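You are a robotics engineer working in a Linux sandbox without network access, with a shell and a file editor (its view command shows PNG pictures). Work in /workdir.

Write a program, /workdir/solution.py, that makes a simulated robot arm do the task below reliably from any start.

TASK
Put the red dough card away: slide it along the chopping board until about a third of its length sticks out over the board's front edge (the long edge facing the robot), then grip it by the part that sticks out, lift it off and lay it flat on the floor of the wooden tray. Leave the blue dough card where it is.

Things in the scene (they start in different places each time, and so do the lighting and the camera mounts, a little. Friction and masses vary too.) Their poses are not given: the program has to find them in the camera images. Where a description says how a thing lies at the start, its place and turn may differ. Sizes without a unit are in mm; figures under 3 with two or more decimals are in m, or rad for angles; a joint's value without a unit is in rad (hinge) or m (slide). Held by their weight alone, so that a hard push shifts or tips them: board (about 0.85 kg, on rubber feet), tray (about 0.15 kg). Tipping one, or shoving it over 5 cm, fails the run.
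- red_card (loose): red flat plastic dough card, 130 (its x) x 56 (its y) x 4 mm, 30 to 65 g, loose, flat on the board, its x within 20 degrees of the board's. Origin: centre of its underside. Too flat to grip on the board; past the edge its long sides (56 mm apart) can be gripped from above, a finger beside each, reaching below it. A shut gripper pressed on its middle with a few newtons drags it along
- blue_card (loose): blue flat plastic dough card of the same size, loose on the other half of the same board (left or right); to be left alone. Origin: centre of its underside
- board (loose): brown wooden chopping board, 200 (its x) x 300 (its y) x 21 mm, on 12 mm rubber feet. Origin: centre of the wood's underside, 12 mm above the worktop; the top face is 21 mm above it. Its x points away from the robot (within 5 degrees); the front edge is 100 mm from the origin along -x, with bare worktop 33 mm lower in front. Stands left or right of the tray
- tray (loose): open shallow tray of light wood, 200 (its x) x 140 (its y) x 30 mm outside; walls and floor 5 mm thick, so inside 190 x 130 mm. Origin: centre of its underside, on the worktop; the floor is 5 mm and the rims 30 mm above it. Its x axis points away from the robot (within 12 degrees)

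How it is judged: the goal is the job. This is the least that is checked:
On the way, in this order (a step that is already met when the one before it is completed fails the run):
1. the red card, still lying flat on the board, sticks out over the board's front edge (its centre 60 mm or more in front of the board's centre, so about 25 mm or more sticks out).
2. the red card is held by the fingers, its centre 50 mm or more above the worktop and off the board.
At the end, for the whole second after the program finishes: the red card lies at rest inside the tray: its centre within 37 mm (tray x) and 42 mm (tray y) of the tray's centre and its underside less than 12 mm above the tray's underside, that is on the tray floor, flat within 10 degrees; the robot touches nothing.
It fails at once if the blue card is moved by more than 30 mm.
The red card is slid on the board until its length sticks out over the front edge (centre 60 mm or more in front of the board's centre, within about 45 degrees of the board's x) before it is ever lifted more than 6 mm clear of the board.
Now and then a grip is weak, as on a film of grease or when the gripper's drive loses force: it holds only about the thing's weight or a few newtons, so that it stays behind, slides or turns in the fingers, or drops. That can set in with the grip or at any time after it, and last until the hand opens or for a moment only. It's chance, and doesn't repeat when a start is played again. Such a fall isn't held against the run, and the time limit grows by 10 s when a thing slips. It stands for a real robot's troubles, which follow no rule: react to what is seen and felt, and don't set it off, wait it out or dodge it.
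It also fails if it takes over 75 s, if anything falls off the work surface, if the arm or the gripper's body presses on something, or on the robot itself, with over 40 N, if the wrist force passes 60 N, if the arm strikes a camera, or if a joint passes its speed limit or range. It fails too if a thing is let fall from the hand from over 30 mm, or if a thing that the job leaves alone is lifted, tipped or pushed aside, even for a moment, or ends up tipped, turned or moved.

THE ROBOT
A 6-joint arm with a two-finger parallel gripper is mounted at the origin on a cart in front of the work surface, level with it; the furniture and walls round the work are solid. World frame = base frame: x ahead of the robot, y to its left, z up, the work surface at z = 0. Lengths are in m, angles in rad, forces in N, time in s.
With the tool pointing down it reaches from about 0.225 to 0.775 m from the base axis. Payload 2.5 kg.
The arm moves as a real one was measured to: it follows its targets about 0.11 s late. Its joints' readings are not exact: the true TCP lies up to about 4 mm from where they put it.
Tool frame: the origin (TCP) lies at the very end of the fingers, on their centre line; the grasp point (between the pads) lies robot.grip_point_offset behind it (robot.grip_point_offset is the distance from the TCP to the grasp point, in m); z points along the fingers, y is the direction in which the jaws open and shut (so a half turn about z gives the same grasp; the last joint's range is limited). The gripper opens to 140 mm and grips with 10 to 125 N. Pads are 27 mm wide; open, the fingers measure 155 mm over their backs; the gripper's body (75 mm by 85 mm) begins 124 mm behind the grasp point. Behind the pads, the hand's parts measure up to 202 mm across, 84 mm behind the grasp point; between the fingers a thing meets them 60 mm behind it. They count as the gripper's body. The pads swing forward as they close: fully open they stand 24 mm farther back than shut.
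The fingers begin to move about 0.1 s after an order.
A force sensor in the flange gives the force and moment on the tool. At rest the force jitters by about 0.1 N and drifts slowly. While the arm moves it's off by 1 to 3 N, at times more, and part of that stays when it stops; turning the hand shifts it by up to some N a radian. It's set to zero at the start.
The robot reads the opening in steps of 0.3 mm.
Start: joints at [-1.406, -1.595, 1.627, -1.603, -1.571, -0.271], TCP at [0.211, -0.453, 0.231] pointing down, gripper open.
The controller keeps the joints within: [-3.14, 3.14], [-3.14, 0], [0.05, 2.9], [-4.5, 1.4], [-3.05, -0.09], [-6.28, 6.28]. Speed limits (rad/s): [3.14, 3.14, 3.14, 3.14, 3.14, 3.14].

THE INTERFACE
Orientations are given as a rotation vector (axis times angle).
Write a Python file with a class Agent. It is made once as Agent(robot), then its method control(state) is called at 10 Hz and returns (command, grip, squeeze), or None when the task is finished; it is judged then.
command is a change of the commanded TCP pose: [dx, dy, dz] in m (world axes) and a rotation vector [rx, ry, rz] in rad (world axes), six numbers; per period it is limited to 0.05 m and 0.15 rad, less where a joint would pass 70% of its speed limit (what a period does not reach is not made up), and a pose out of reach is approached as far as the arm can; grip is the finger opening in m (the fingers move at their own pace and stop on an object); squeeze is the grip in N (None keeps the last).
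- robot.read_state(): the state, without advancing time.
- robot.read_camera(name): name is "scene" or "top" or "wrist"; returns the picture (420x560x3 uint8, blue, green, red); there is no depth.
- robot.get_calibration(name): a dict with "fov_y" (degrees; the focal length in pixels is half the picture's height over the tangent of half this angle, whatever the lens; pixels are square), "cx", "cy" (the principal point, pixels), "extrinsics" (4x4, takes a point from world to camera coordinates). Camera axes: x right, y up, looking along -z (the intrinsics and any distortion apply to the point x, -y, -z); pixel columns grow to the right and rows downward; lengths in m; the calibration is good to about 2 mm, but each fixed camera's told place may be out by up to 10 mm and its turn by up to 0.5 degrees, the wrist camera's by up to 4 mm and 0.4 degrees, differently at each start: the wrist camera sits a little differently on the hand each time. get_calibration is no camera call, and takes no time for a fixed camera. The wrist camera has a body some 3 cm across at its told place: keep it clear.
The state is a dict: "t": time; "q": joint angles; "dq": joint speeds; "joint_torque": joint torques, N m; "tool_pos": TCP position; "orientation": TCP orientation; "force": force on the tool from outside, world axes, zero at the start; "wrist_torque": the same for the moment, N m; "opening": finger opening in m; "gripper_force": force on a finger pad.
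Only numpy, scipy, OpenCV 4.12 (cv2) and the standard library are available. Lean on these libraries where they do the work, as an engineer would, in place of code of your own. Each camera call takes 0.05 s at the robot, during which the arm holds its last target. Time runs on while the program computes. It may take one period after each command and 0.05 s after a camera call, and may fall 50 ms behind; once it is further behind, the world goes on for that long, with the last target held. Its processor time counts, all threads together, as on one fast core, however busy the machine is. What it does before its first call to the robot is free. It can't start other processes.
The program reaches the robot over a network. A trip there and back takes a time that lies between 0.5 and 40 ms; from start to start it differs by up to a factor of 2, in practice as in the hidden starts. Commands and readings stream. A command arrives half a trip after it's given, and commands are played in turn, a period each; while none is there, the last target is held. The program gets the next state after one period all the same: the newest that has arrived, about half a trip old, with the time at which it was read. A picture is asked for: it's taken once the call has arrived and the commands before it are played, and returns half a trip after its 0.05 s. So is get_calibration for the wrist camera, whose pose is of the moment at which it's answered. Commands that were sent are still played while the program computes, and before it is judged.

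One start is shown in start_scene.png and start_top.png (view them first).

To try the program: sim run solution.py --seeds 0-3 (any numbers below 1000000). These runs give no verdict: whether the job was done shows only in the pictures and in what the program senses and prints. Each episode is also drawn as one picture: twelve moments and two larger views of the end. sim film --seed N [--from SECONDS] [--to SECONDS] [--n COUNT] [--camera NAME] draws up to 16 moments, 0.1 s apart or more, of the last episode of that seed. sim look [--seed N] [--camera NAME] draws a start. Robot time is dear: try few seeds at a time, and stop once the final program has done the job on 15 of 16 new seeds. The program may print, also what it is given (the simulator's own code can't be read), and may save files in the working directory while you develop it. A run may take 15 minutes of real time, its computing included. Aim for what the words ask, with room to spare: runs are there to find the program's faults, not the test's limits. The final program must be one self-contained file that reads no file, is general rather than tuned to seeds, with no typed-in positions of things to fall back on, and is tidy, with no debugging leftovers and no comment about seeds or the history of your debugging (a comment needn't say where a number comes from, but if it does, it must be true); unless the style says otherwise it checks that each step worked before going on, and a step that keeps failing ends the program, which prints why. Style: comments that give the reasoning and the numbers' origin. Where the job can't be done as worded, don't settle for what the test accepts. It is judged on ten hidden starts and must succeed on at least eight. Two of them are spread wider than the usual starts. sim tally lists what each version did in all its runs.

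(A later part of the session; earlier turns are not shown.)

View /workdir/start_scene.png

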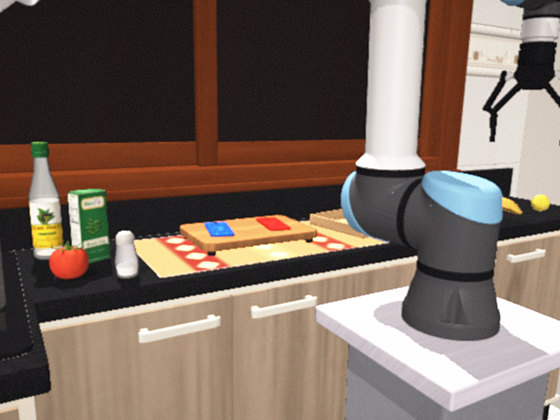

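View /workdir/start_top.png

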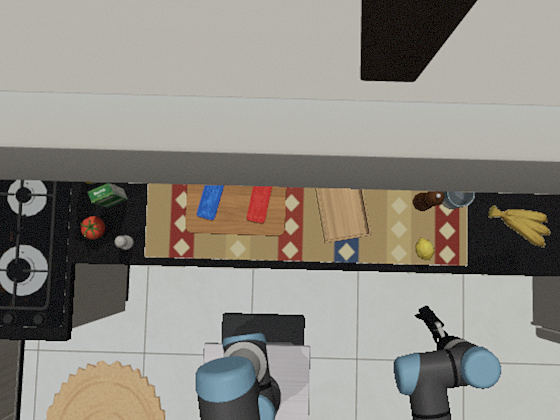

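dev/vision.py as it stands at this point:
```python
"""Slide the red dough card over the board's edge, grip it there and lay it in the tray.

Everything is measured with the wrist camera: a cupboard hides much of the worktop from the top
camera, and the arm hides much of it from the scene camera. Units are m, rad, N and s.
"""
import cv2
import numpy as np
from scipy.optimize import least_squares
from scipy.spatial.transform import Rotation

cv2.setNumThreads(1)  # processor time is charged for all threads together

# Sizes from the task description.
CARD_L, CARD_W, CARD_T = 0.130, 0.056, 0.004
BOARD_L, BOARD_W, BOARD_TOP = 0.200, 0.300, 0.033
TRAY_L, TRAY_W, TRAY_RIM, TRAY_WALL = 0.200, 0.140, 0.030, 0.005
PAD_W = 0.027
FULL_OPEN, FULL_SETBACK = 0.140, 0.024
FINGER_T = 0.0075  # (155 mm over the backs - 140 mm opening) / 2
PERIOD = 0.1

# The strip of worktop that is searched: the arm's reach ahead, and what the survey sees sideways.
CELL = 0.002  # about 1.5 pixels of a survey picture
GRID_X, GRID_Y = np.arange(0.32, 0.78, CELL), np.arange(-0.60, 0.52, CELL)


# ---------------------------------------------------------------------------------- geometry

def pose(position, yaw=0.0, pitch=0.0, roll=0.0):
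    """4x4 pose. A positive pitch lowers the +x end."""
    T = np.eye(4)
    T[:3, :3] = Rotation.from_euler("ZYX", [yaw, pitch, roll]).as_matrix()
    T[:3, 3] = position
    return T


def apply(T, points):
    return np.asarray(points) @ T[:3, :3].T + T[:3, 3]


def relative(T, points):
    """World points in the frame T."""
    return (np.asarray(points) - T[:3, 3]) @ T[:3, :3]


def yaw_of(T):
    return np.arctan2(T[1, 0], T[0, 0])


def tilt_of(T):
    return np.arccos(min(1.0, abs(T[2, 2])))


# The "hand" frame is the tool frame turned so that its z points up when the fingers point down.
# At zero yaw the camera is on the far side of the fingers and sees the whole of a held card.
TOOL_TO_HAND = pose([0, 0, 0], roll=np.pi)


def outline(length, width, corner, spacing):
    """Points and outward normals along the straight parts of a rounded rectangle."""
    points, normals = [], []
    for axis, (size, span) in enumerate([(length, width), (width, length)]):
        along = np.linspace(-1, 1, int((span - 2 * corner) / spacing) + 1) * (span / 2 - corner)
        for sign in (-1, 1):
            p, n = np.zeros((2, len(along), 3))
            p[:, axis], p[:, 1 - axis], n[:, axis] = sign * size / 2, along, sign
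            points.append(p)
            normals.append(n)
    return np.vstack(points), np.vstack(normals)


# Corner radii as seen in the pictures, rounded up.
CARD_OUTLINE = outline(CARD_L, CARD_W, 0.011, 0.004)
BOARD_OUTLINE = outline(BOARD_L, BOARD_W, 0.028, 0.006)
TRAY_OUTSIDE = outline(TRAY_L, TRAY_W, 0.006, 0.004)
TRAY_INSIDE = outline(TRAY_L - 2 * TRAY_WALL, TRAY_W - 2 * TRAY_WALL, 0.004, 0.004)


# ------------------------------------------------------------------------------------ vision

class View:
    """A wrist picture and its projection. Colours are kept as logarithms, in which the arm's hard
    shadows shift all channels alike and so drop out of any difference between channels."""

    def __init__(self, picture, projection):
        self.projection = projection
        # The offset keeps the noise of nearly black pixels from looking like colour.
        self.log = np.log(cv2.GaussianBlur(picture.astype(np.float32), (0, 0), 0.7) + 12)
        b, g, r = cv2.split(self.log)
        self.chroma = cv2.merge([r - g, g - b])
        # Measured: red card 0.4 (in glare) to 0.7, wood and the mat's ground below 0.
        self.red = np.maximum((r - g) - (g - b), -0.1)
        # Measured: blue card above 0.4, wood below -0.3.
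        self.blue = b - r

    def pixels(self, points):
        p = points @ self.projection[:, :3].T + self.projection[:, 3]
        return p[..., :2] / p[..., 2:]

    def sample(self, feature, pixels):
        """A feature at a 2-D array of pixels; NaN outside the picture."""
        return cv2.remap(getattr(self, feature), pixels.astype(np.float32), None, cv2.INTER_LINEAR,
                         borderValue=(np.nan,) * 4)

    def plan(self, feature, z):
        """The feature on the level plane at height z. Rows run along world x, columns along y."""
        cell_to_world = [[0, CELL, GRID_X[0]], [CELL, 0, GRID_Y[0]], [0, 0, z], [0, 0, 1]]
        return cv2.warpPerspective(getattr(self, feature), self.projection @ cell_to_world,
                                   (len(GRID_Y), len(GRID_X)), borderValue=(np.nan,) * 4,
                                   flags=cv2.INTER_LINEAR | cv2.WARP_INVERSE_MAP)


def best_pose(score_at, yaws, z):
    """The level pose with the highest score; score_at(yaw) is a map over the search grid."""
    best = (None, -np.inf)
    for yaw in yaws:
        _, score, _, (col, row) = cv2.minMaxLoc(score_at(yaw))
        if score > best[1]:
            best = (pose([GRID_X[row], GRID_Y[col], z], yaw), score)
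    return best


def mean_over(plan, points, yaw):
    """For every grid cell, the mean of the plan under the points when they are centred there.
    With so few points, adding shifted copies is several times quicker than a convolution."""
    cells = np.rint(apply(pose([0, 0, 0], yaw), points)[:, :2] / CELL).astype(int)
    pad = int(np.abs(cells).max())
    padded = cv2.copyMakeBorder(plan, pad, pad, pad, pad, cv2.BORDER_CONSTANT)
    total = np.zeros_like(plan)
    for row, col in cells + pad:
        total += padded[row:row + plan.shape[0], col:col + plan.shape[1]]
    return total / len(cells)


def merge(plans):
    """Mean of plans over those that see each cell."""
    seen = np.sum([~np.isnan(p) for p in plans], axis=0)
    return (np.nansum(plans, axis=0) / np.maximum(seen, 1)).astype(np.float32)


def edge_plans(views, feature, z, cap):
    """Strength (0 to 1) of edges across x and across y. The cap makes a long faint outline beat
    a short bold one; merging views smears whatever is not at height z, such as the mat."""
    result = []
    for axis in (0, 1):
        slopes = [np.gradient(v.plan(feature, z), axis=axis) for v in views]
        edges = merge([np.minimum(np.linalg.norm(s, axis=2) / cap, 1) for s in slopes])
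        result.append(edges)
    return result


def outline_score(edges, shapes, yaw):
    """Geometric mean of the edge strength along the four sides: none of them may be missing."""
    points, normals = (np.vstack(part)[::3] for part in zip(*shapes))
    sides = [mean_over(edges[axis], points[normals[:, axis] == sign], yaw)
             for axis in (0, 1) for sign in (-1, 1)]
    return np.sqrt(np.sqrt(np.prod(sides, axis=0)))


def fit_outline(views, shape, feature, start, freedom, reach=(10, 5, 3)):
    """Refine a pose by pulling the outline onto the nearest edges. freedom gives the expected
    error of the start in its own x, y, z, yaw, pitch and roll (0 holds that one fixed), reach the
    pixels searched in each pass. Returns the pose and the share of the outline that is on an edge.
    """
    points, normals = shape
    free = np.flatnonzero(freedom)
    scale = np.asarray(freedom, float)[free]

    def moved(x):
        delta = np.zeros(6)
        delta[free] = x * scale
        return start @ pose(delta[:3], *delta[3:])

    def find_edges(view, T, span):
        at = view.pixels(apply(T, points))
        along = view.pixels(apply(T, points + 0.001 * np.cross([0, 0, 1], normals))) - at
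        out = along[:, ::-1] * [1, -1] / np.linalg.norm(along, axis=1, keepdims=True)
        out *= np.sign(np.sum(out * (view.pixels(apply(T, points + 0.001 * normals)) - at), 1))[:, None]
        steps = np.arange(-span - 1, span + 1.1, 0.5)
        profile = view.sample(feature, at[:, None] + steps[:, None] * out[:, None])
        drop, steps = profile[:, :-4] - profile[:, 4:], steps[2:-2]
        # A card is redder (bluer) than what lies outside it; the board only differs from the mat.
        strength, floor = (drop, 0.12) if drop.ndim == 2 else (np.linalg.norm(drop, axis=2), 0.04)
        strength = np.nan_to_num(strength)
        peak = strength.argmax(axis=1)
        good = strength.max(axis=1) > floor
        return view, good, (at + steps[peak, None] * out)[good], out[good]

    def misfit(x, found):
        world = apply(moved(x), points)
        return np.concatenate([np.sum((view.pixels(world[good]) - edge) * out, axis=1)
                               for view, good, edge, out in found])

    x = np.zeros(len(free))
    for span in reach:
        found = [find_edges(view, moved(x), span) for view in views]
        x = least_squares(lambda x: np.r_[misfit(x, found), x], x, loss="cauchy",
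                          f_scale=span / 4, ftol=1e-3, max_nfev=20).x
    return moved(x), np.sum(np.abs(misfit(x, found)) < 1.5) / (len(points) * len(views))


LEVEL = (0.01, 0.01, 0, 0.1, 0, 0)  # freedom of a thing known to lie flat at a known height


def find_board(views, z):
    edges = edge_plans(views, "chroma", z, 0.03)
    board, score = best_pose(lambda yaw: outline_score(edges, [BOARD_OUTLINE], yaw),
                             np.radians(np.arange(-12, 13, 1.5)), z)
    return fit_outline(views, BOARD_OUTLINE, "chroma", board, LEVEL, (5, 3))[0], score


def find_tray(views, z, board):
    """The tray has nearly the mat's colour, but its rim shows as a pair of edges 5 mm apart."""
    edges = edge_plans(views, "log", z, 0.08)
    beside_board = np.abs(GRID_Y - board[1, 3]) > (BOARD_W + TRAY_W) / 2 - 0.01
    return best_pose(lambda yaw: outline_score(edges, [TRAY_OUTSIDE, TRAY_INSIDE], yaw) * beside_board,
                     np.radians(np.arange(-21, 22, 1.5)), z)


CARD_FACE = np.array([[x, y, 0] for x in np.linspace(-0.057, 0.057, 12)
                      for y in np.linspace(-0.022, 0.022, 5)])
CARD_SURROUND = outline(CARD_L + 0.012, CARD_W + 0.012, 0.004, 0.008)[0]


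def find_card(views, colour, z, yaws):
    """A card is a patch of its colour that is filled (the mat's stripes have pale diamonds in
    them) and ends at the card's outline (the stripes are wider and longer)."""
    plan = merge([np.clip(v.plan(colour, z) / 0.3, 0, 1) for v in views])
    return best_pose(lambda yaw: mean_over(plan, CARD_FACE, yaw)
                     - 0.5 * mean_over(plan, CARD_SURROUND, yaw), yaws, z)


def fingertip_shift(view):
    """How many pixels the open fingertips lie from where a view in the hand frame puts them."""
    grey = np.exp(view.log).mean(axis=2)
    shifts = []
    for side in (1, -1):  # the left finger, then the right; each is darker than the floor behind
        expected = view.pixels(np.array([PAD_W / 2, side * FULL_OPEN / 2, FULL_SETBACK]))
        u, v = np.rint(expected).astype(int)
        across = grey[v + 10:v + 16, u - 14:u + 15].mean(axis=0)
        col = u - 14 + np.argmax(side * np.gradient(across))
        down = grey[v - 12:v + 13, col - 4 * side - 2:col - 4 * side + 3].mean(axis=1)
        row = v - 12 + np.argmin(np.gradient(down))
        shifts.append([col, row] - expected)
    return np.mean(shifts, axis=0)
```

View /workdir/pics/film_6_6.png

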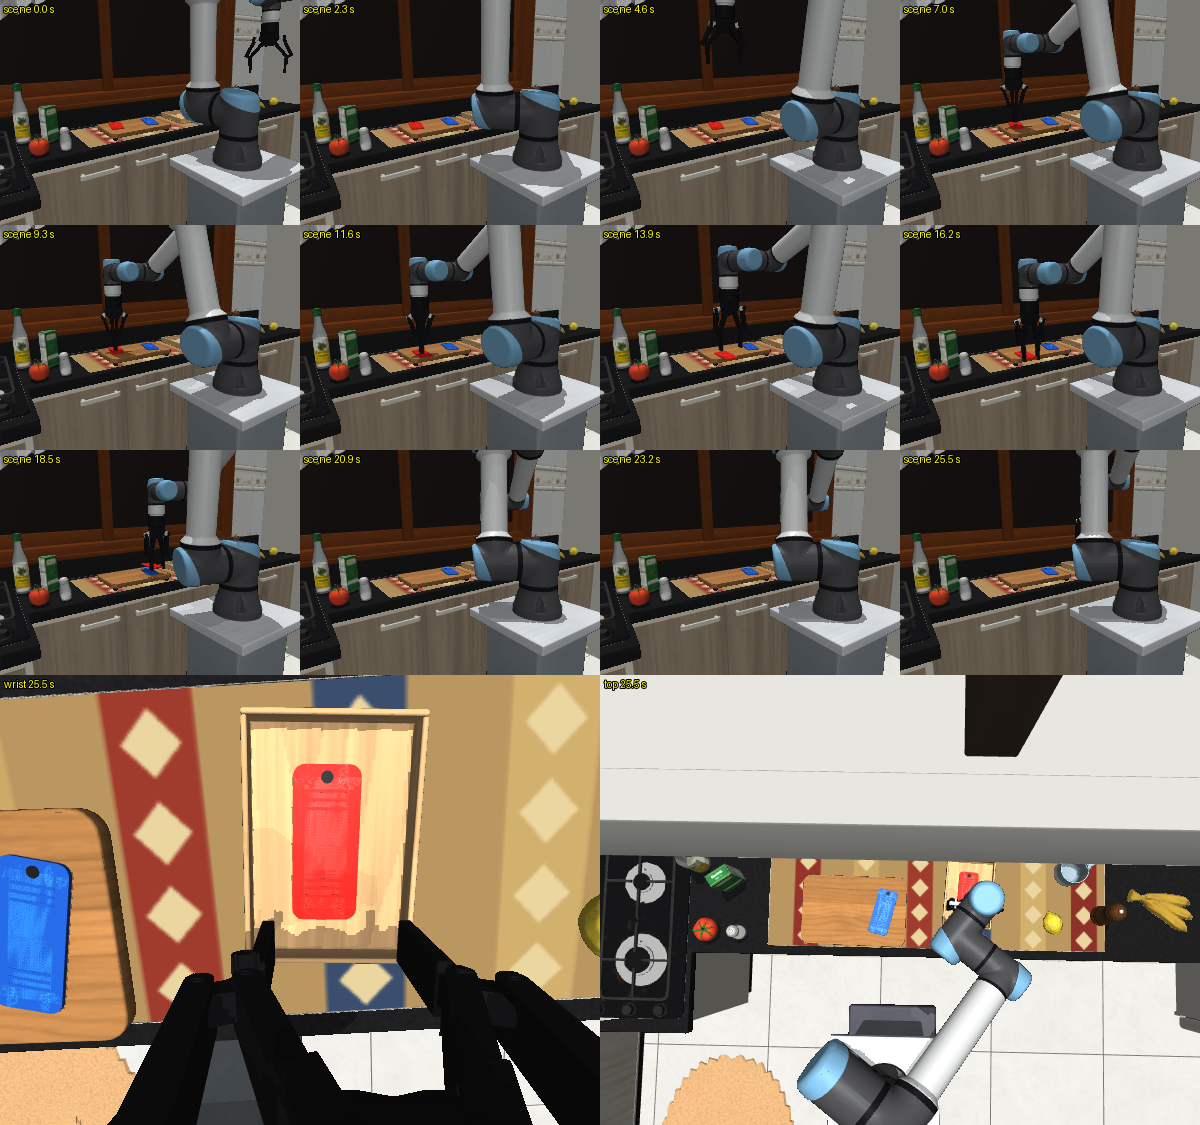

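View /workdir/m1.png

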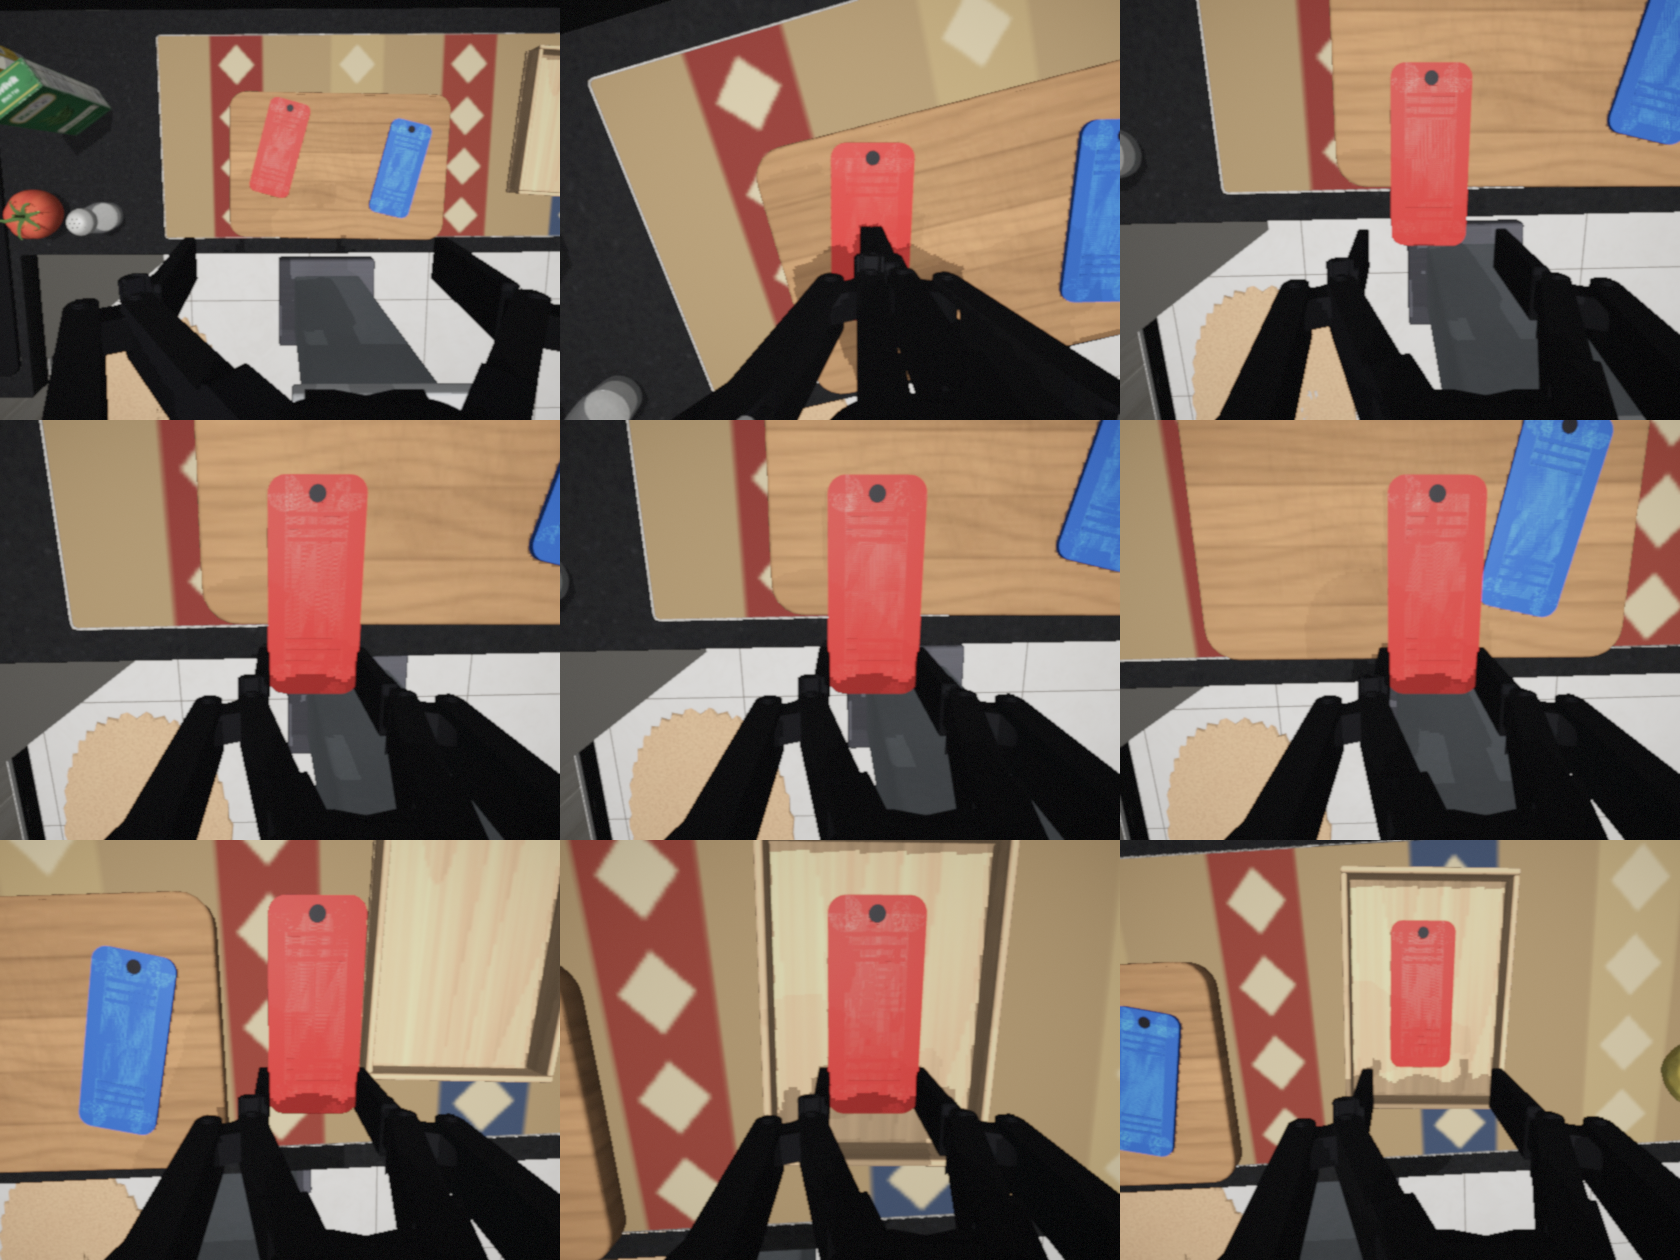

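```bash
cd /workdir; python3 - <<'E'
s=open('dev/vision.py').read()
s=s.replace('''def find_board(views, z):
    edges = edge_plans(views, "chroma", z, 0.03)
    board, score = best_pose(lambda yaw: outline_score(edges, [BOARD_OUTLINE], yaw),
''','''def find_board(views, z, near):
    """The board differs from the mat in hue; its centre is within 8 cm of the point near."""
    edges = edge_plans(views, "chroma", z, 0.03)
    allowed = np.hypot(GRID_X[:, None] - near[0], GRID_Y - near[1]) < 0.08
    board, score = best_pose(lambda yaw: outline_score(edges, [BOARD_OUTLINE], yaw) * allowed,
''')
s=s.replace('''def fingertip_shift''','''def card_in_hand(view, gripped):
    """The card's pose in the hand frame, and the share of its outline seen there. Between two flat
    pads it can only slide and swing from the pose it was gripped in, so those moves are tried."""
    pivot = np.array([0, 0, gripped[2, 3]])
    swings = Rotation.from_euler("y", np.radians(np.arange(-12, 100, 4))[:, None]).as_matrix()
    slides = [[x, 0, 0] for x in np.arange(-0.008, 0.025, 0.004)]
    tries = np.tile(np.eye(4), (len(swings), len(slides), 1, 1))
    tries[..., :3, :3] = swings[:, None]
    tries[..., :3, 3] = pivot + (slides - pivot) @ swings.transpose(0, 2, 1)
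    tries = tries.reshape(-1, 4, 4) @ gripped

    def redness(points):
        placed = points @ tries[:, :3, :3].transpose(0, 2, 1) + tries[:, None, :3, 3]
        return np.nan_to_num(np.clip(view.sample("red", view.pixels(placed)) / 0.3, 0, 1)).mean(1)

    start = tries[np.argmax(redness(CARD_FACE) - redness(CARD_SURROUND))]
    return fit_outline([view], CARD_OUTLINE, "red", start, (0.005, 0.002, 0.004, 0.02, 0.1, 0), (6, 3))


def fingertip_shift''')
open('dev/vision.py','w').write(s)
E
cat > dev/ctl.py <<'E'


# ---------------------------------------------------------------------------------- planning

OVERHANG = CARD_L / 3
GRIP_OPEN = 0.078  # 11 mm of room on each side of the card, and still narrow enough for the tray
HELD_OPEN = 0.048  # the opening reads about 54 mm on the card; well below that, the card is gone
SQUEEZE = 40.0  # holds the card level by its end with no visible droop
REACH_BELOW = 0.005  # fingertips below the card; also how far it settles when let go in the tray
CARRY_HEIGHT = 0.065  # of the card's underside: clears the rim by 35 mm, yet a fall stays short
PRESS = 5.0  # "a few newtons" for dragging
TOUCH = 2.0  # above the force drift seen in slow moves (up to about 1 N)
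# Contact is stiff (about 20 N/mm, measured) and is answered about 0.2 s late, so creeping at
# 4 mm/s keeps the first peak near 12 N.
CREEP = 0.004
CARD_CORNERS = np.array([[x * CARD_L / 2, y * CARD_W / 2, 0] for x in (1, -1) for y in (1, -1)])
FAR_END = np.array([CARD_L / 2, 0, -CARD_T])  # card poses are those of the top face's centre


def setback(opening):
    """How far the fingertips stand behind the TCP. The pads swing on a link; a 100 mm link that
    starts 2.8 degrees past straight gives the stated 24 mm at full opening."""
    start = np.radians(-2.8)
    return 0.1 * (np.cos(start) - np.cos(np.arcsin(np.sin(start) + opening / 0.2)))


def outside(T, length, width, points):
    """How far points lie outside a level rectangle, along its nearer axis (negative inside)."""
    return np.max(np.abs(relative(T, points)[..., :2]) - [length / 2, width / 2], axis=-1)


def finger_footprint(x):
    """Corners of both open fingers, in the card's frame, for a grip at x along the card."""
    return np.array([[x + dx, side * y, 0] for dx in (-PAD_W / 2, PAD_W / 2) for side in (1, -1)
                     for y in (GRIP_OPEN / 2, GRIP_OPEN / 2 + FINGER_T)])


def facing_away(card):
    """The same card, described with its x pointing away from the robot and its z up."""
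    if card[2, 2] < 0:
        card = card @ pose([0, 0, 0], roll=np.pi)
    return card @ pose([0, 0, 0], np.pi) if card[0, 0] < 0 else card


def raised(T, height):
    return pose([0, 0, height]) @ T


def path(poses, speed):
    """Targets, one a period, through the poses: eased at both ends, with the given peak speed."""
    positions = np.array([T[:3, 3] for T in poses])
    turns = Rotation.from_matrix([T[:3, :3] for T in poses])
    # Turning is held to 1 rad/s, well inside the 0.15 rad a period that the robot accepts.
    legs = np.maximum(np.linalg.norm(np.diff(positions, axis=0), axis=1) / speed,
                      (turns[1:] * turns[:-1].inv()).magnitude())
    knots = np.r_[0, np.cumsum(legs + 1e-6)]
    count = max(2, int(np.ceil(1.5 * knots[-1] / PERIOD)))  # a smoothstep peaks at 1.5 its mean
    turn_at = Slerp(knots, turns)
    for u in np.arange(1, count + 1) / count:
        s = knots[-1] * min(1.0, u * u * (3 - 2 * u))
        T = pose([np.interp(s, knots, axis) for axis in positions.T])
        T[:3, :3] = turn_at(s).as_matrix()
        yield T


# ----------------------------------------------------------------------------------- control

class GiveUp(Exception):
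    """The job cannot go on; the message says why."""


class Agent:
    """The job is written as generators that yield one hand target for each control period."""

    def __init__(self, robot):
        self.robot = robot
        self.state = robot.read_state()
        self.target = self.hand()
        self.opening, self.squeeze = FULL_OPEN, SQUEEZE
        self.camera = None  # projection from the hand frame to wrist pixels
        self.board = self.tray = self.blue = None
        self.worktop = 0.0  # its height in the arm's own readings, corrected by touch
        self.height_doubt = 0.006  # 4 mm of joint error and some margin, until the first touch
        self.lifted = False
        self.steps = self.run()

    def control(self, state):
        self.state = state
        target = next(self.steps, None)
        if target is None:
            return None
        turn = Rotation.from_matrix(target[:3, :3] @ self.target[:3, :3].T).as_rotvec()
        command = np.r_[target[:3, 3] - self.target[:3, 3], turn]
        self.target = target
        return command, self.opening, self.squeeze

    def say(self, text):
        print(f"{self.state['t']:5.1f} s  {text}")

    # ---- sensing

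    def hand(self):
        T = pose(self.state["tool_pos"])
        T[:3, :3] = Rotation.from_rotvec(self.state["orientation"]).as_matrix()
        return T @ TOOL_TO_HAND

    def calibrate(self):
        """The camera's told place can be 4 mm out; the fingertips in its picture correct that."""
        picture = self.robot.read_camera("wrist")
        told = self.robot.get_calibration("wrist")
        focal = picture.shape[0] / 2 / np.tan(np.radians(told["fov_y"]) / 2)
        lens = np.array([[focal, 0, told["cx"]], [0, focal, told["cy"]], [0, 0, 1]])
        mount = np.diag([1, -1, -1]) @ (np.asarray(told["extrinsics"]) @ self.hand())[:3]
        depth = mount[2] @ [PAD_W / 2, 0, FULL_SETBACK, 1]
        shift = fingertip_shift(View(picture, lens @ mount)) * depth / focal
        if np.linalg.norm(shift) < 0.007:  # more than the stated errors allow is a misreading
            mount[:2, 3] += shift
        self.camera = lens @ mount

    def look(self):
        """Let the arm come to rest and return a view in the world frame."""
        yield from self.wait(0.3)
        picture = self.robot.read_camera("wrist")
        self.state = self.robot.read_state()
        return View(picture, self.camera @ np.linalg.inv(self.hand()))

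    def look_from(self, x, y, height):
        """Leaning the hand by 0.1 rad points the camera more nearly straight down."""
        yield from self.move(pose([x, y, height], pitch=-0.1), speed=0.45)
        return (yield from self.look())

    def look_at_hand(self, gripped):
        return card_in_hand(View(self.robot.read_camera("wrist"), self.camera), gripped)

    def holding(self):
        return self.state["opening"] > HELD_OPEN

    def rest_force(self):
        """The sensor's offset changes with every move, so it is taken anew before each touch."""
        yield from self.wait(0.2)
        readings = []
        for _ in range(3):
            yield self.target
            readings.append(self.state["force"][2])
        return np.mean(readings)

    # ---- motions

    def wait(self, seconds):
        for _ in range(round(seconds / PERIOD)):
            yield self.target

    def follow(self, targets):
        """Pass targets on, but stop at a force far above the few newtons that motion fakes."""
        before = self.state["force"]
        for target in targets:
            yield target
            if np.linalg.norm(self.state["force"] - before) > 25:
                raise GiveUp("the hand ran into something")

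    def move(self, *poses, speed):
        yield from self.follow(path([self.target, *poses], speed))

    def touch_down(self, depth):
        """Creep down by at most depth. Returns the force offset on contact, None without one."""
        rest = yield from self.rest_force()
        for _ in range(int(depth / (CREEP * PERIOD))):
            yield raised(self.target, -CREEP * PERIOD)
            if self.state["force"][2] - rest > TOUCH:
                # The target has run ahead of the arm; take that lead back.
                yield raised(self.target, self.state["tool_pos"][2] - self.target[2, 3] - 0.0002)
                return rest
        return None

    def press_step(self, rest, force):
        """A height change that steers the pressing force. It removes about a third of the error
        each period at 20 N/mm, which is stable with the arm's lag."""
        return np.clip((self.state["force"][2] - rest - force) * 2e-5, -CREEP * PERIOD, 0.0005)

    def release(self):
        self.opening = GRIP_OPEN
        yield from self.wait(0.5)
        self.squeeze = SQUEEZE

    # ---- steps of the job

    def survey(self):
        """Find all four things from three places along the worktop; returns the red card."""
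        views = []
        for y in (-0.24, -0.04, 0.16):  # each picture spans about 0.75 m of the worktop
            views.append((yield from self.look_from(0.46, y, 0.29)))
        yaws, top = np.radians(np.arange(-42, 43, 6)), BOARD_TOP + CARD_T
        red, red_score = find_card(views, "red", top, yaws)
        self.blue, blue_score = find_card(views, "blue", top, yaws)
        self.board, board_score = find_board(views, BOARD_TOP, (red[:2, 3] + self.blue[:2, 3]) / 2)
        self.tray, tray_score = find_tray(views, TRAY_RIM, self.board)
        scores = {"red card": red_score, "blue card": blue_score, "board": board_score,
                  "tray": tray_score}
        for name, score in scores.items():
            if score < 0.6:  # true matches scored 0.75 to 1
                raise GiveUp(f"cannot find the {name} (match {score:.2f})")
        return fit_outline(views, CARD_OUTLINE, "red", red, LEVEL)[0]

    def drag(self, card, shift, turn=0.0):
        """Press the shut fingers on the card's middle and take it along by shift and turn."""
        self.opening = 0.0
        # On a sloping card the edge of the fingertips touches first.
        gap = self.height_doubt + PAD_W / 2 * np.tan(tilt_of(card))
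        above = pose(card[:3, 3] + [0, 0, gap], yaw_of(card))
        yield from self.move(raised(above, 0.03), speed=0.35)
        yield from self.move(above, speed=0.08)
        rest = yield from self.touch_down(2 * gap + 0.004)
        if rest is None:
            raise GiveUp("felt nothing where the red card should be")
        for _ in range(4):
            yield raised(self.target, self.press_step(rest, PRESS))
        touched = self.state["tool_pos"][2]

        count = int(np.linalg.norm(shift) / 0.004) + 3  # about 40 mm/s
        done = 0
        for _ in range(count + 60):
            force = self.state["force"][2] - rest
            if force > 25 or done == count:
                break
            # Without enough pressure the fingers would only skid, so find the card again first.
            pressing = force > 1.0
            done += pressing
            rise = self.press_step(rest, PRESS) if pressing else -CREEP * PERIOD
            yield pose(self.target[:3, 3] + np.r_[shift * pressing / count, rise],
                       yaw_of(above) + turn * done / count)
        yield from self.wait(0.2)
        yield from self.move(raised(self.target, 0.025), speed=0.12)
        return touched

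    def slide_to_edge(self, card):
        """Drag the card until a third sticks out, squaring it up with the edge on the way (the
        fingertips carry enough torque for that). Returns the card as it is then seen."""
        now = relative(self.board, card[:3, 3])
        # Stay off the board's rounded corner, and on the card's own side of the blue one.
        blue_y = relative(self.board, self.blue[:3, 3])[1]
        side = np.sign(now[1] - blue_y)
        y = np.clip(blue_y + side * max(abs(now[1] - blue_y), 0.09), -0.11, 0.11)
        goal = self.board @ pose([CARD_L / 2 - BOARD_L / 2 - OVERHANG, y, CARD_T])
        touched = yield from self.drag(card, goal[:2, 3] - card[:2, 3], yaw_of(goal) - yaw_of(card))
        if not self.lifted:  # the card lay flat on the board, so the touch gives the true heights
            self.worktop = touched - CARD_T - BOARD_TOP
            self.board[2, 3], self.tray[2, 3] = self.worktop + BOARD_TOP, self.worktop + TRAY_RIM
            self.height_doubt = 0.004
        return (yield from self.inspect_at_edge(goal))

    def inspect_at_edge(self, expected):
        """Measure card and board from just above the grip, where the arm's errors are the same."""
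        self.opening = GRIP_OPEN
        top = self.board[2, 3] + CARD_T
        above = pose([*expected[:2, 3], top + 0.025], yaw_of(expected)) @ pose([-0.04, 0, 0])
        yield from self.move(above, speed=0.2)
        view = yield from self.look()
        card, score = find_card([view], "red", top, yaw_of(expected) + np.radians(np.arange(-30, 31, 6)))
        card, support = fit_outline([view], CARD_OUTLINE, "red", card, LEVEL)
        if score < 0.7 or support < 0.5:
            return (yield from self.search())
        self.board, _ = fit_outline([view], BOARD_OUTLINE, "chroma", self.board,
                                    (0.003, 0.003, 0, 0.01, 0, 0))
        return card

    def search(self):
        """Find the card, at any height and slope, from two places above where the hand is."""
        self.opening = GRIP_OPEN
        y = self.target[1, 3]
        x = self.target[0, 3]
        yield from self.move(pose([x, y, max(self.target[2, 3], 0.09)], yaw_of(self.target)), speed=0.25)
        views = []
        for dy in (-0.03, 0.07):  # the camera sits 2 cm to the side of the fingers
            views.append((yield from self.look_from(max(x, 0.41), y - dy, 0.2)))
        card, score = find_card(views, "red", self.worktop + 0.02, np.radians(np.arange(-90, 90, 6)))
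        card, support = fit_outline(views, CARD_OUTLINE, "red", card,
                                    (0.01, 0.01, 0.02, 0.1, 0.3, 0.5), (14, 8, 5, 3))
        if score < 0.5 or support < 0.4:
            raise GiveUp("cannot see the red card any more")
        return facing_away(card)

    def grip_place(self, card):
        """Where along the card both fingers can go down clear of board and tray, as near to its
        middle as possible (its weight then twists the grip least); None if there is no room."""
        for x in -np.arange(0, 0.059, 0.001):  # at the last, 20 mm of the pads is still on the card
            feet = apply(card, finger_footprint(x))
            if min(outside(self.board, BOARD_L, BOARD_W, feet).min(),
                   outside(self.tray, TRAY_L, TRAY_W, feet).min()) > 0.006:
                return x
        return None

    def grip(self, card, x):
        """Close the fingers on the card's long sides. Returns the card's pose in the hand."""
        self.opening = GRIP_OPEN
        grip = card @ pose([x, 0, -CARD_T - REACH_BELOW - setback(CARD_W)])
        yield from self.move(raised(grip, 0.03), speed=0.25)
        rest = self.state["force"][2]
        yield from self.move(grip, speed=0.08)
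        yield from self.wait(0.2)
        if self.state["force"][2] - rest > 6:
            self.say("a finger came down on something")
            return None
        self.opening = CARD_W - 0.025
        yield from self.wait(0.5)
        if not self.holding():
            self.say("the fingers closed on nothing")
            return None
        return np.linalg.inv(grip) @ card

    def watch(self, targets, gripped):
        """Follow targets with an eye on the card; returns False as soon as it slips."""
        for i, target in enumerate(self.follow(targets)):
            yield target
            if not self.holding() or (i % 2 and self.has_slipped(gripped)):
                return False
        return self.holding() and not self.has_slipped(gripped)

    def has_slipped(self, gripped):
        """In a firm grip the far end seems to wander by a few mm; in a weak one it sinks."""
        now, support = self.look_at_hand(gripped)
        return support < 0.3 or np.linalg.norm(apply(now, FAR_END) - apply(gripped, FAR_END)) > 0.012

    def over_tray(self, gripped, height):
        """The hand pose that holds the card level, its underside at height over the tray's middle."""
        card = pose([*self.tray[:2, 3], self.worktop + height + CARD_T], yaw_of(self.tray))
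        return card @ np.linalg.inv(gripped)

    def carry(self, gripped):
        """Lift the card and take it to the tray; returns False if it slips on the way."""
        start = self.target
        self.lifted = True
        above_tray = self.over_tray(gripped, CARRY_HEIGHT)
        up = raised(start, above_tray[2, 3] - start[2, 3])
        if not (yield from self.watch(path([start, up], 0.1), gripped)):
            return False
        # Keep to the line of the front edge while over the board: a card that slips there comes
        # down with its end still sticking out, ready to be gripped again.
        route = [up, above_tray]
        side = np.sign(relative(self.board, self.tray[:3, 3])[1])
        to_corner = BOARD_W / 2 - side * relative(self.board, up[:3, 3])[1]
        if to_corner > 0:
            route.insert(1, pose(self.board[:3, 1] * side * to_corner) @ up)
        return (yield from self.watch(path(route, 0.3), gripped))

    def lower_into_tray(self, gripped):
        tips_on_floor = self.over_tray(gripped, TRAY_WALL + REACH_BELOW)
        return (yield from self.watch(path([self.target, raised(tips_on_floor, 0.005)], 0.1), gripped))

    def let_go_on_floor(self):
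        """Feel for the tray's floor with the fingertips, so that the card has only mm to settle."""
        if (yield from self.touch_down(0.012)) is None:
            raise GiveUp("cannot feel the tray's floor")
        yield raised(self.target, 0.001)
        yield from self.release()

    def put_back(self, grip_height):
        """Lower a slipping card onto the board and open the hand, for a fresh grip."""
        down = raised(self.target, grip_height + 0.002 - self.target[2, 3])
        for target in self.follow(path([self.target, down], 0.08)):
            if not self.holding():  # empty fingers would come down on the card's end and flip it
                break
            yield target
        yield from self.wait(0.1)
        yield from self.release()

    def lay_down_drooping(self, gripped):
        """Take a card that has swung down in the fingers to the tray, stand its low end on the
        floor and lean it over until it lies flat."""
        floor = self.worktop + TRAY_WALL
        for _ in range(6):
            card = self.target @ self.look_at_hand(gripped)[0]
            end = apply(card, FAR_END)
            inside = outside(self.tray, TRAY_L, TRAY_W, apply(card, CARD_CORNERS)).max() < -0.012
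            if inside or not self.holding() or end[2] > self.tray[2, 3] + 0.012:
                break
            # The low end must clear the rim; in a grip that stays weak it sinks as the hand rises.
            yield from self.move(raised(self.target, self.tray[2, 3] + 0.025 - end[2]), speed=0.2)
        if not self.holding():
            return
        square = pose(self.target[:3, 3], yaw_of(self.tray))
        end = apply(square @ self.look_at_hand(gripped)[0], FAR_END)
        spot = apply(self.tray, [CARD_L / 2 - 0.005, 0, 0])
        above = pose([*(spot - end)[:2], 0]) @ square
        for target in self.follow(path([self.target, above], 0.25)):
            if not self.holding():
                return
            yield target
        end = apply(self.target @ self.look_at_hand(gripped)[0], FAR_END)
        # The swing about the low end, followed by the point where the pads hold the card.
        arm = apply(self.target, [0, 0, gripped[2, 3]]) - end
        radius, slope = np.linalg.norm(arm), np.arctan2(arm[2], np.linalg.norm(arm[:2]))
        last = np.arcsin((CARD_T + REACH_BELOW + 0.005) / radius)
        foot = pose([*spot[:2], floor], yaw_of(self.tray))
        swing = [foot @ pose([-radius * np.cos(a), 0, radius * np.sin(a) - gripped[2, 3]])
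                 for a in np.linspace(max(slope, last), last, 10)]
        yield from self.move(raised(swing[0], 0.002), speed=0.12)
        self.squeeze = 10.0  # the least there is: the card has to turn between the pads
        for target in self.follow(path([self.target, *swing], 0.1)):
            if not self.holding():
                return
            yield target
        yield from self.let_go_on_floor()

    def transfer(self, card, x):
        """Grip the card and take it to the tray. Returns the card as it is seen afterwards."""
        gripped = yield from self.grip(card, x)
        if gripped is not None:
            grip_height = self.target[2, 3]
            if (yield from self.carry(gripped)) and (yield from self.lower_into_tray(gripped)):
                yield from self.let_go_on_floor()
            elif not self.holding():
                self.say("the card fell from the fingers")
            else:
                self.say("the card is slipping")
                card = self.target @ gripped
                if outside(self.board, BOARD_L, BOARD_W - 0.05, card[:3, 3]) < 0:
                    yield from self.put_back(grip_height)
                    yield from self.move(raised(self.target, 0.025), speed=0.12)
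                    return (yield from self.inspect_at_edge(card))
                yield from self.lay_down_drooping(gripped)
        return (yield from self.search())

    def do_job(self):
        """Choose each step from where the card was last seen, so a failed step is simply redone."""
        self.calibrate()
        card = yield from self.survey()
        for _ in range(9):
            flat = tilt_of(card) < np.radians(8)
            height = card[2, 3] - CARD_T - self.worktop
            corners = apply(card, CARD_CORNERS)
            on_board = flat and height > BOARD_TOP / 2 and outside(self.board, BOARD_L, BOARD_W, card[:3, 3]) < 0
            if outside(self.tray, TRAY_L, TRAY_W, card[:3, 3]) < 0:
                if flat and height < 0.012 and outside(self.tray, TRAY_L, TRAY_W, corners).max() < 0:
                    self.say("the red card lies flat in the tray")
                    return
                self.say("the card is caught on the tray's rim; drawing it in")
                yield from self.drag(card, self.tray[:2, 3] - card[:2, 3], yaw_of(self.tray) - yaw_of(card))
                card = yield from self.search()
            elif on_board:
                overhang = -BOARD_L / 2 - relative(self.board, apply(card, [-CARD_L / 2, 0, 0]))[0]
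                self.say(f"the card sticks out by {overhang * 1000:.0f} mm")
                x = self.grip_place(card)
                if x is not None and (self.lifted or overhang > OVERHANG - 0.007):
                    card = yield from self.transfer(pose([*card[:2, 3], self.board[2, 3] + CARD_T], yaw_of(card)), x)
                else:
                    card = yield from self.slide_to_edge(card)
            else:
                raise GiveUp("the card lies off the board")
        raise GiveUp("the card is still not in the tray after repeated tries")

    def run(self):
        try:
            yield from self.do_job()
        except GiveUp as reason:
            self.say(f"giving up: {reason}")
            yield from path([self.target, raised(self.target, 0.05)], 0.1)
        yield from self.wait(0.2)
E
cat > dev/hook.py <<'E'


import pickle,os,time
np.set_printoptions(precision=4,suppress=True,linewidth=170)
_A=Agent
class _Rob:
    def __init__(s,r,a): s.r=r;s.a=a
    def __getattr__(s,k): return getattr(s.r,k)
    def read_camera(s,n):
        im=s.r.read_camera(n);st=s.r.read_state();s.a.pics.append((im,st,s.a.camera));return im
class Agent(_A):
    def __init__(s,r):
        s.pics=[];s.trace=[];super().__init__(_Rob(r,s));s.hist=[]
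    def control(s,st):
        c=super().control(st);s.trace.append((st,s.target))
        if c is None:
            n=f"/workdir/dev/d/r{time.time():.3f}.pkl";pickle.dump((s.pics,s.trace,s.board,s.tray,s.blue,s.worktop),open(n,'wb'));print(n[9:],'worktop %.4f'%s.worktop,'board',s.board[:2,3],'tray',s.tray[:2,3]);print('hand',' '.join(s.hist))
        return c
    def look_at_hand(s,g):
        T,q=super().look_at_hand(g);s.hist.append(f"[{s.state['t']:.1f} d{np.linalg.norm(apply(T,FAR_END)-apply(g,FAR_END))*1000:.0f} p{np.degrees(np.arctan2(-T[2,0],T[0,0])):.0f} q{q:.1f} f{s.state['gripper_force']:.0f}]");return T,q
    def search(s):
        c=yield from super().search();print('   search',c[:3,3],'yaw %.0f tilt %.1f'%(np.degrees(yaw_of(c)),np.degrees(tilt_of(c))),'in tray',relative(s.tray,c[:3,3]));return c
E
cat > dev/b.sh <<'E'
cd /workdir
cat solution.py dev/hook.py $1 > dev/t.py
E
sed -i 's/import Rotation$/import Rotation, Slerp/' dev/vision.py; cat dev/vision.py dev/ctl.py > solution.py; sh dev/b.sh; sim run dev/t.py --seeds 0-3
```

```text
seed 0: ran (26.0 s, 0.77 s of it while the program computed)
  peaks (forces smoothed over 0.04 s; joint_speed as a share of its limit): {'wrist_N': 8.62, 'joint_speed': 0.32}
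  printed:
      4.3 s  the card sticks out by -60 mm
     14.0 s  the card sticks out by 43 mm
       search [ 0.5576 -0.197   0.0045] yaw 6 tilt 5.8 in tray [-0.0003  0.001  -0.0233]
     24.4 s  the red card lies flat in the tray
    dev/d/r1799215824.153.pkl worktop -0.0022 board [0.5104 0.1634] tray [ 0.558 -0.198]
    hand [15.7 d1 p2 q1.0 f40] [16.0 d2 p2 q1.0 f40] [16.2 d1 p2 q1.0 f40] [16.4 d1 p2 q0.9 f40] [16.7 d1 p2 q1.0 f40] [16.9 d2 p2 q1.0 f40] [17.2 d0 p1 q1.0 f40] [17.5 d3 p1 q0.9 f40] [17.7 d2 p3 q1.0 f40] [18.0 d1 p1 q1.0 f40] [18.2 d3 p2 q1.0 f40] [18.5 d4 p3 q1.0 f40] [18.5 d4 p2 q1.0 f40] [18.8 d3 p2 q1.0 f40] [19.1 d4 p2 q1.0 f40] [19.4 d4 p2 q1.0 f40] [19.6 d4 p3 q1.0 f40] [19.6 d4 p2 q1.0 f40]
seed 1: ran (26.72 s, 0.5 s of it while the program computed)
  peaks (forces smoothed over 0.04 s; joint_speed as a share of its limit): {'wrist_N': 7.14, 'joint_speed': 0.32}
  printed:
      4.3 s  the card sticks out by -54 mm
     14.8 s  the card sticks out by 43 mm
       search [0.5892 0.0884 0.0039] yaw -1 tilt 6.1 in tray [-0.0008  0.0003 -0.0233]
     25.1 s  the red card lies flat in the tray
    dev/d/r1799215824.380.pkl worktop -0.0027 board [ 0.5808 -0.3286] tray [0.59  0.088]
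    hand [16.5 d1 p-0 q0.9 f40] [16.7 d2 p-0 q1.0 f40] [16.9 d1 p0 q0.9 f40] [17.2 d1 p0 q0.9 f40] [17.4 d1 p1 q1.0 f40] [17.7 d2 p2 q0.9 f40] [17.9 d1 p-1 q1.0 f40] [18.2 d1 p1 q1.0 f40] [18.5 d3 p2 q1.0 f40] [18.7 d1 p0 q1.0 f40] [19.0 d1 p0 q1.0 f40] [19.2 d2 p1 q1.0 f40] [19.4 d1 p0 q1.0 f40] [19.7 d2 p0 q1.0 f40] [19.9 d2 p0 q1.0 f40] [20.2 d1 p0 q1.0 f40] [20.4 d1 p0 q1.0 f40] [20.4 d2 p1 q1.0 f40]
seed 2: ran (26.36 s, 0.63 s of it while the program computed)
  peaks (forces smoothed over 0.04 s; joint_speed as a share of its limit): {'wrist_N': 6.99, 'joint_speed': 0.32}
  printed:
      4.3 s  the card sticks out by -49 mm
     13.8 s  the card sticks out by 43 mm
     17.4 s  the card is slipping
       search [ 0.4932 -0.2779  0.0024] yaw -11 tilt 4.0 in tray [-0.0047 -0.0008 -0.0249]
     24.7 s  the red card lies flat in the tray
    dev/d/r1799215830.259.pkl worktop -0.0027 board [0.5816 0.1552] tray [ 0.498 -0.278]
    hand [15.5 d0 p-1 q1.0 f40] [15.8 d9 p-1 q0.8 f40] [15.9 d1 p0 q1.0 f40] [16.2 d1 p0 q0.9 f40] [16.4 d1 p-0 q1.0 f40] [16.7 d2 p-0 q1.0 f40] [16.9 d10 p4 q1.0 f45] [17.2 d9 p4 q1.0 f45] [17.4 d12 p6 q1.0 f45] [17.4 d12 p5 q1.0 f45] [17.4 d14 p7 q1.0 f45] [19.3 d13 p5 q1.0 f45]
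seed 3: ran (26.87 s, 0.83 s of it while the program computed)
  peaks (forces smoothed over 0.04 s; joint_speed as a share of its limit): {'wrist_N': 7.61, 'joint_speed': 0.32}
  printed:
      4.3 s  the card sticks out by -34 mm
     14.3 s  the card sticks out by 43 mm
       search [0.5631 0.17   0.0052] yaw -7 tilt 6.6 in tray [-0.0009 -0.0001 -0.0222]
     25.2 s  the red card lies flat in the tray
    dev/d/r1799215823.061.pkl worktop -0.0026 board [ 0.5762 -0.1565] tray [0.564 0.17 ]
    hand [16.1 d1 p0 q1.0 f41] [16.4 d1 p0 q1.0 f41] [16.5 d1 p0 q0.9 f41] [16.8 d0 p1 q0.9 f41] [17.1 d0 p1 q0.9 f41] [17.3 d1 p1 q0.9 f41] [17.6 d0 p1 q0.9 f41] [17.8 d2 p0 q0.9 f41] [18.1 d2 p1 q0.9 f41] [18.4 d1 p-0 q0.9 f41] [18.6 d3 p2 q1.0 f41] [19.0 d3 p2 q1.0 f41] [19.2 d3 p2 q1.0 f41] [19.5 d3 p2 q1.0 f41] [19.5 d3 p2 q1.0 f41] [19.8 d3 p2 q1.0 f41] [20.1 d3 p2 q1.0 f41] [20.3 d3 p2 q1.0 f41] [20.6 d3 p2 q1.0 f41] [20.6 d3 p2 q1.0 f41]
seed 0 drawn, picture: /workdir/pics/film_10_0.png
seed 1 drawn, picture: /workdir/pics/film_10_1.png
seed 2 drawn, picture: /workdir/pics/film_10_2.png
seed 3 drawn, picture: /workdir/pics/film_10_3.png
4 run
```

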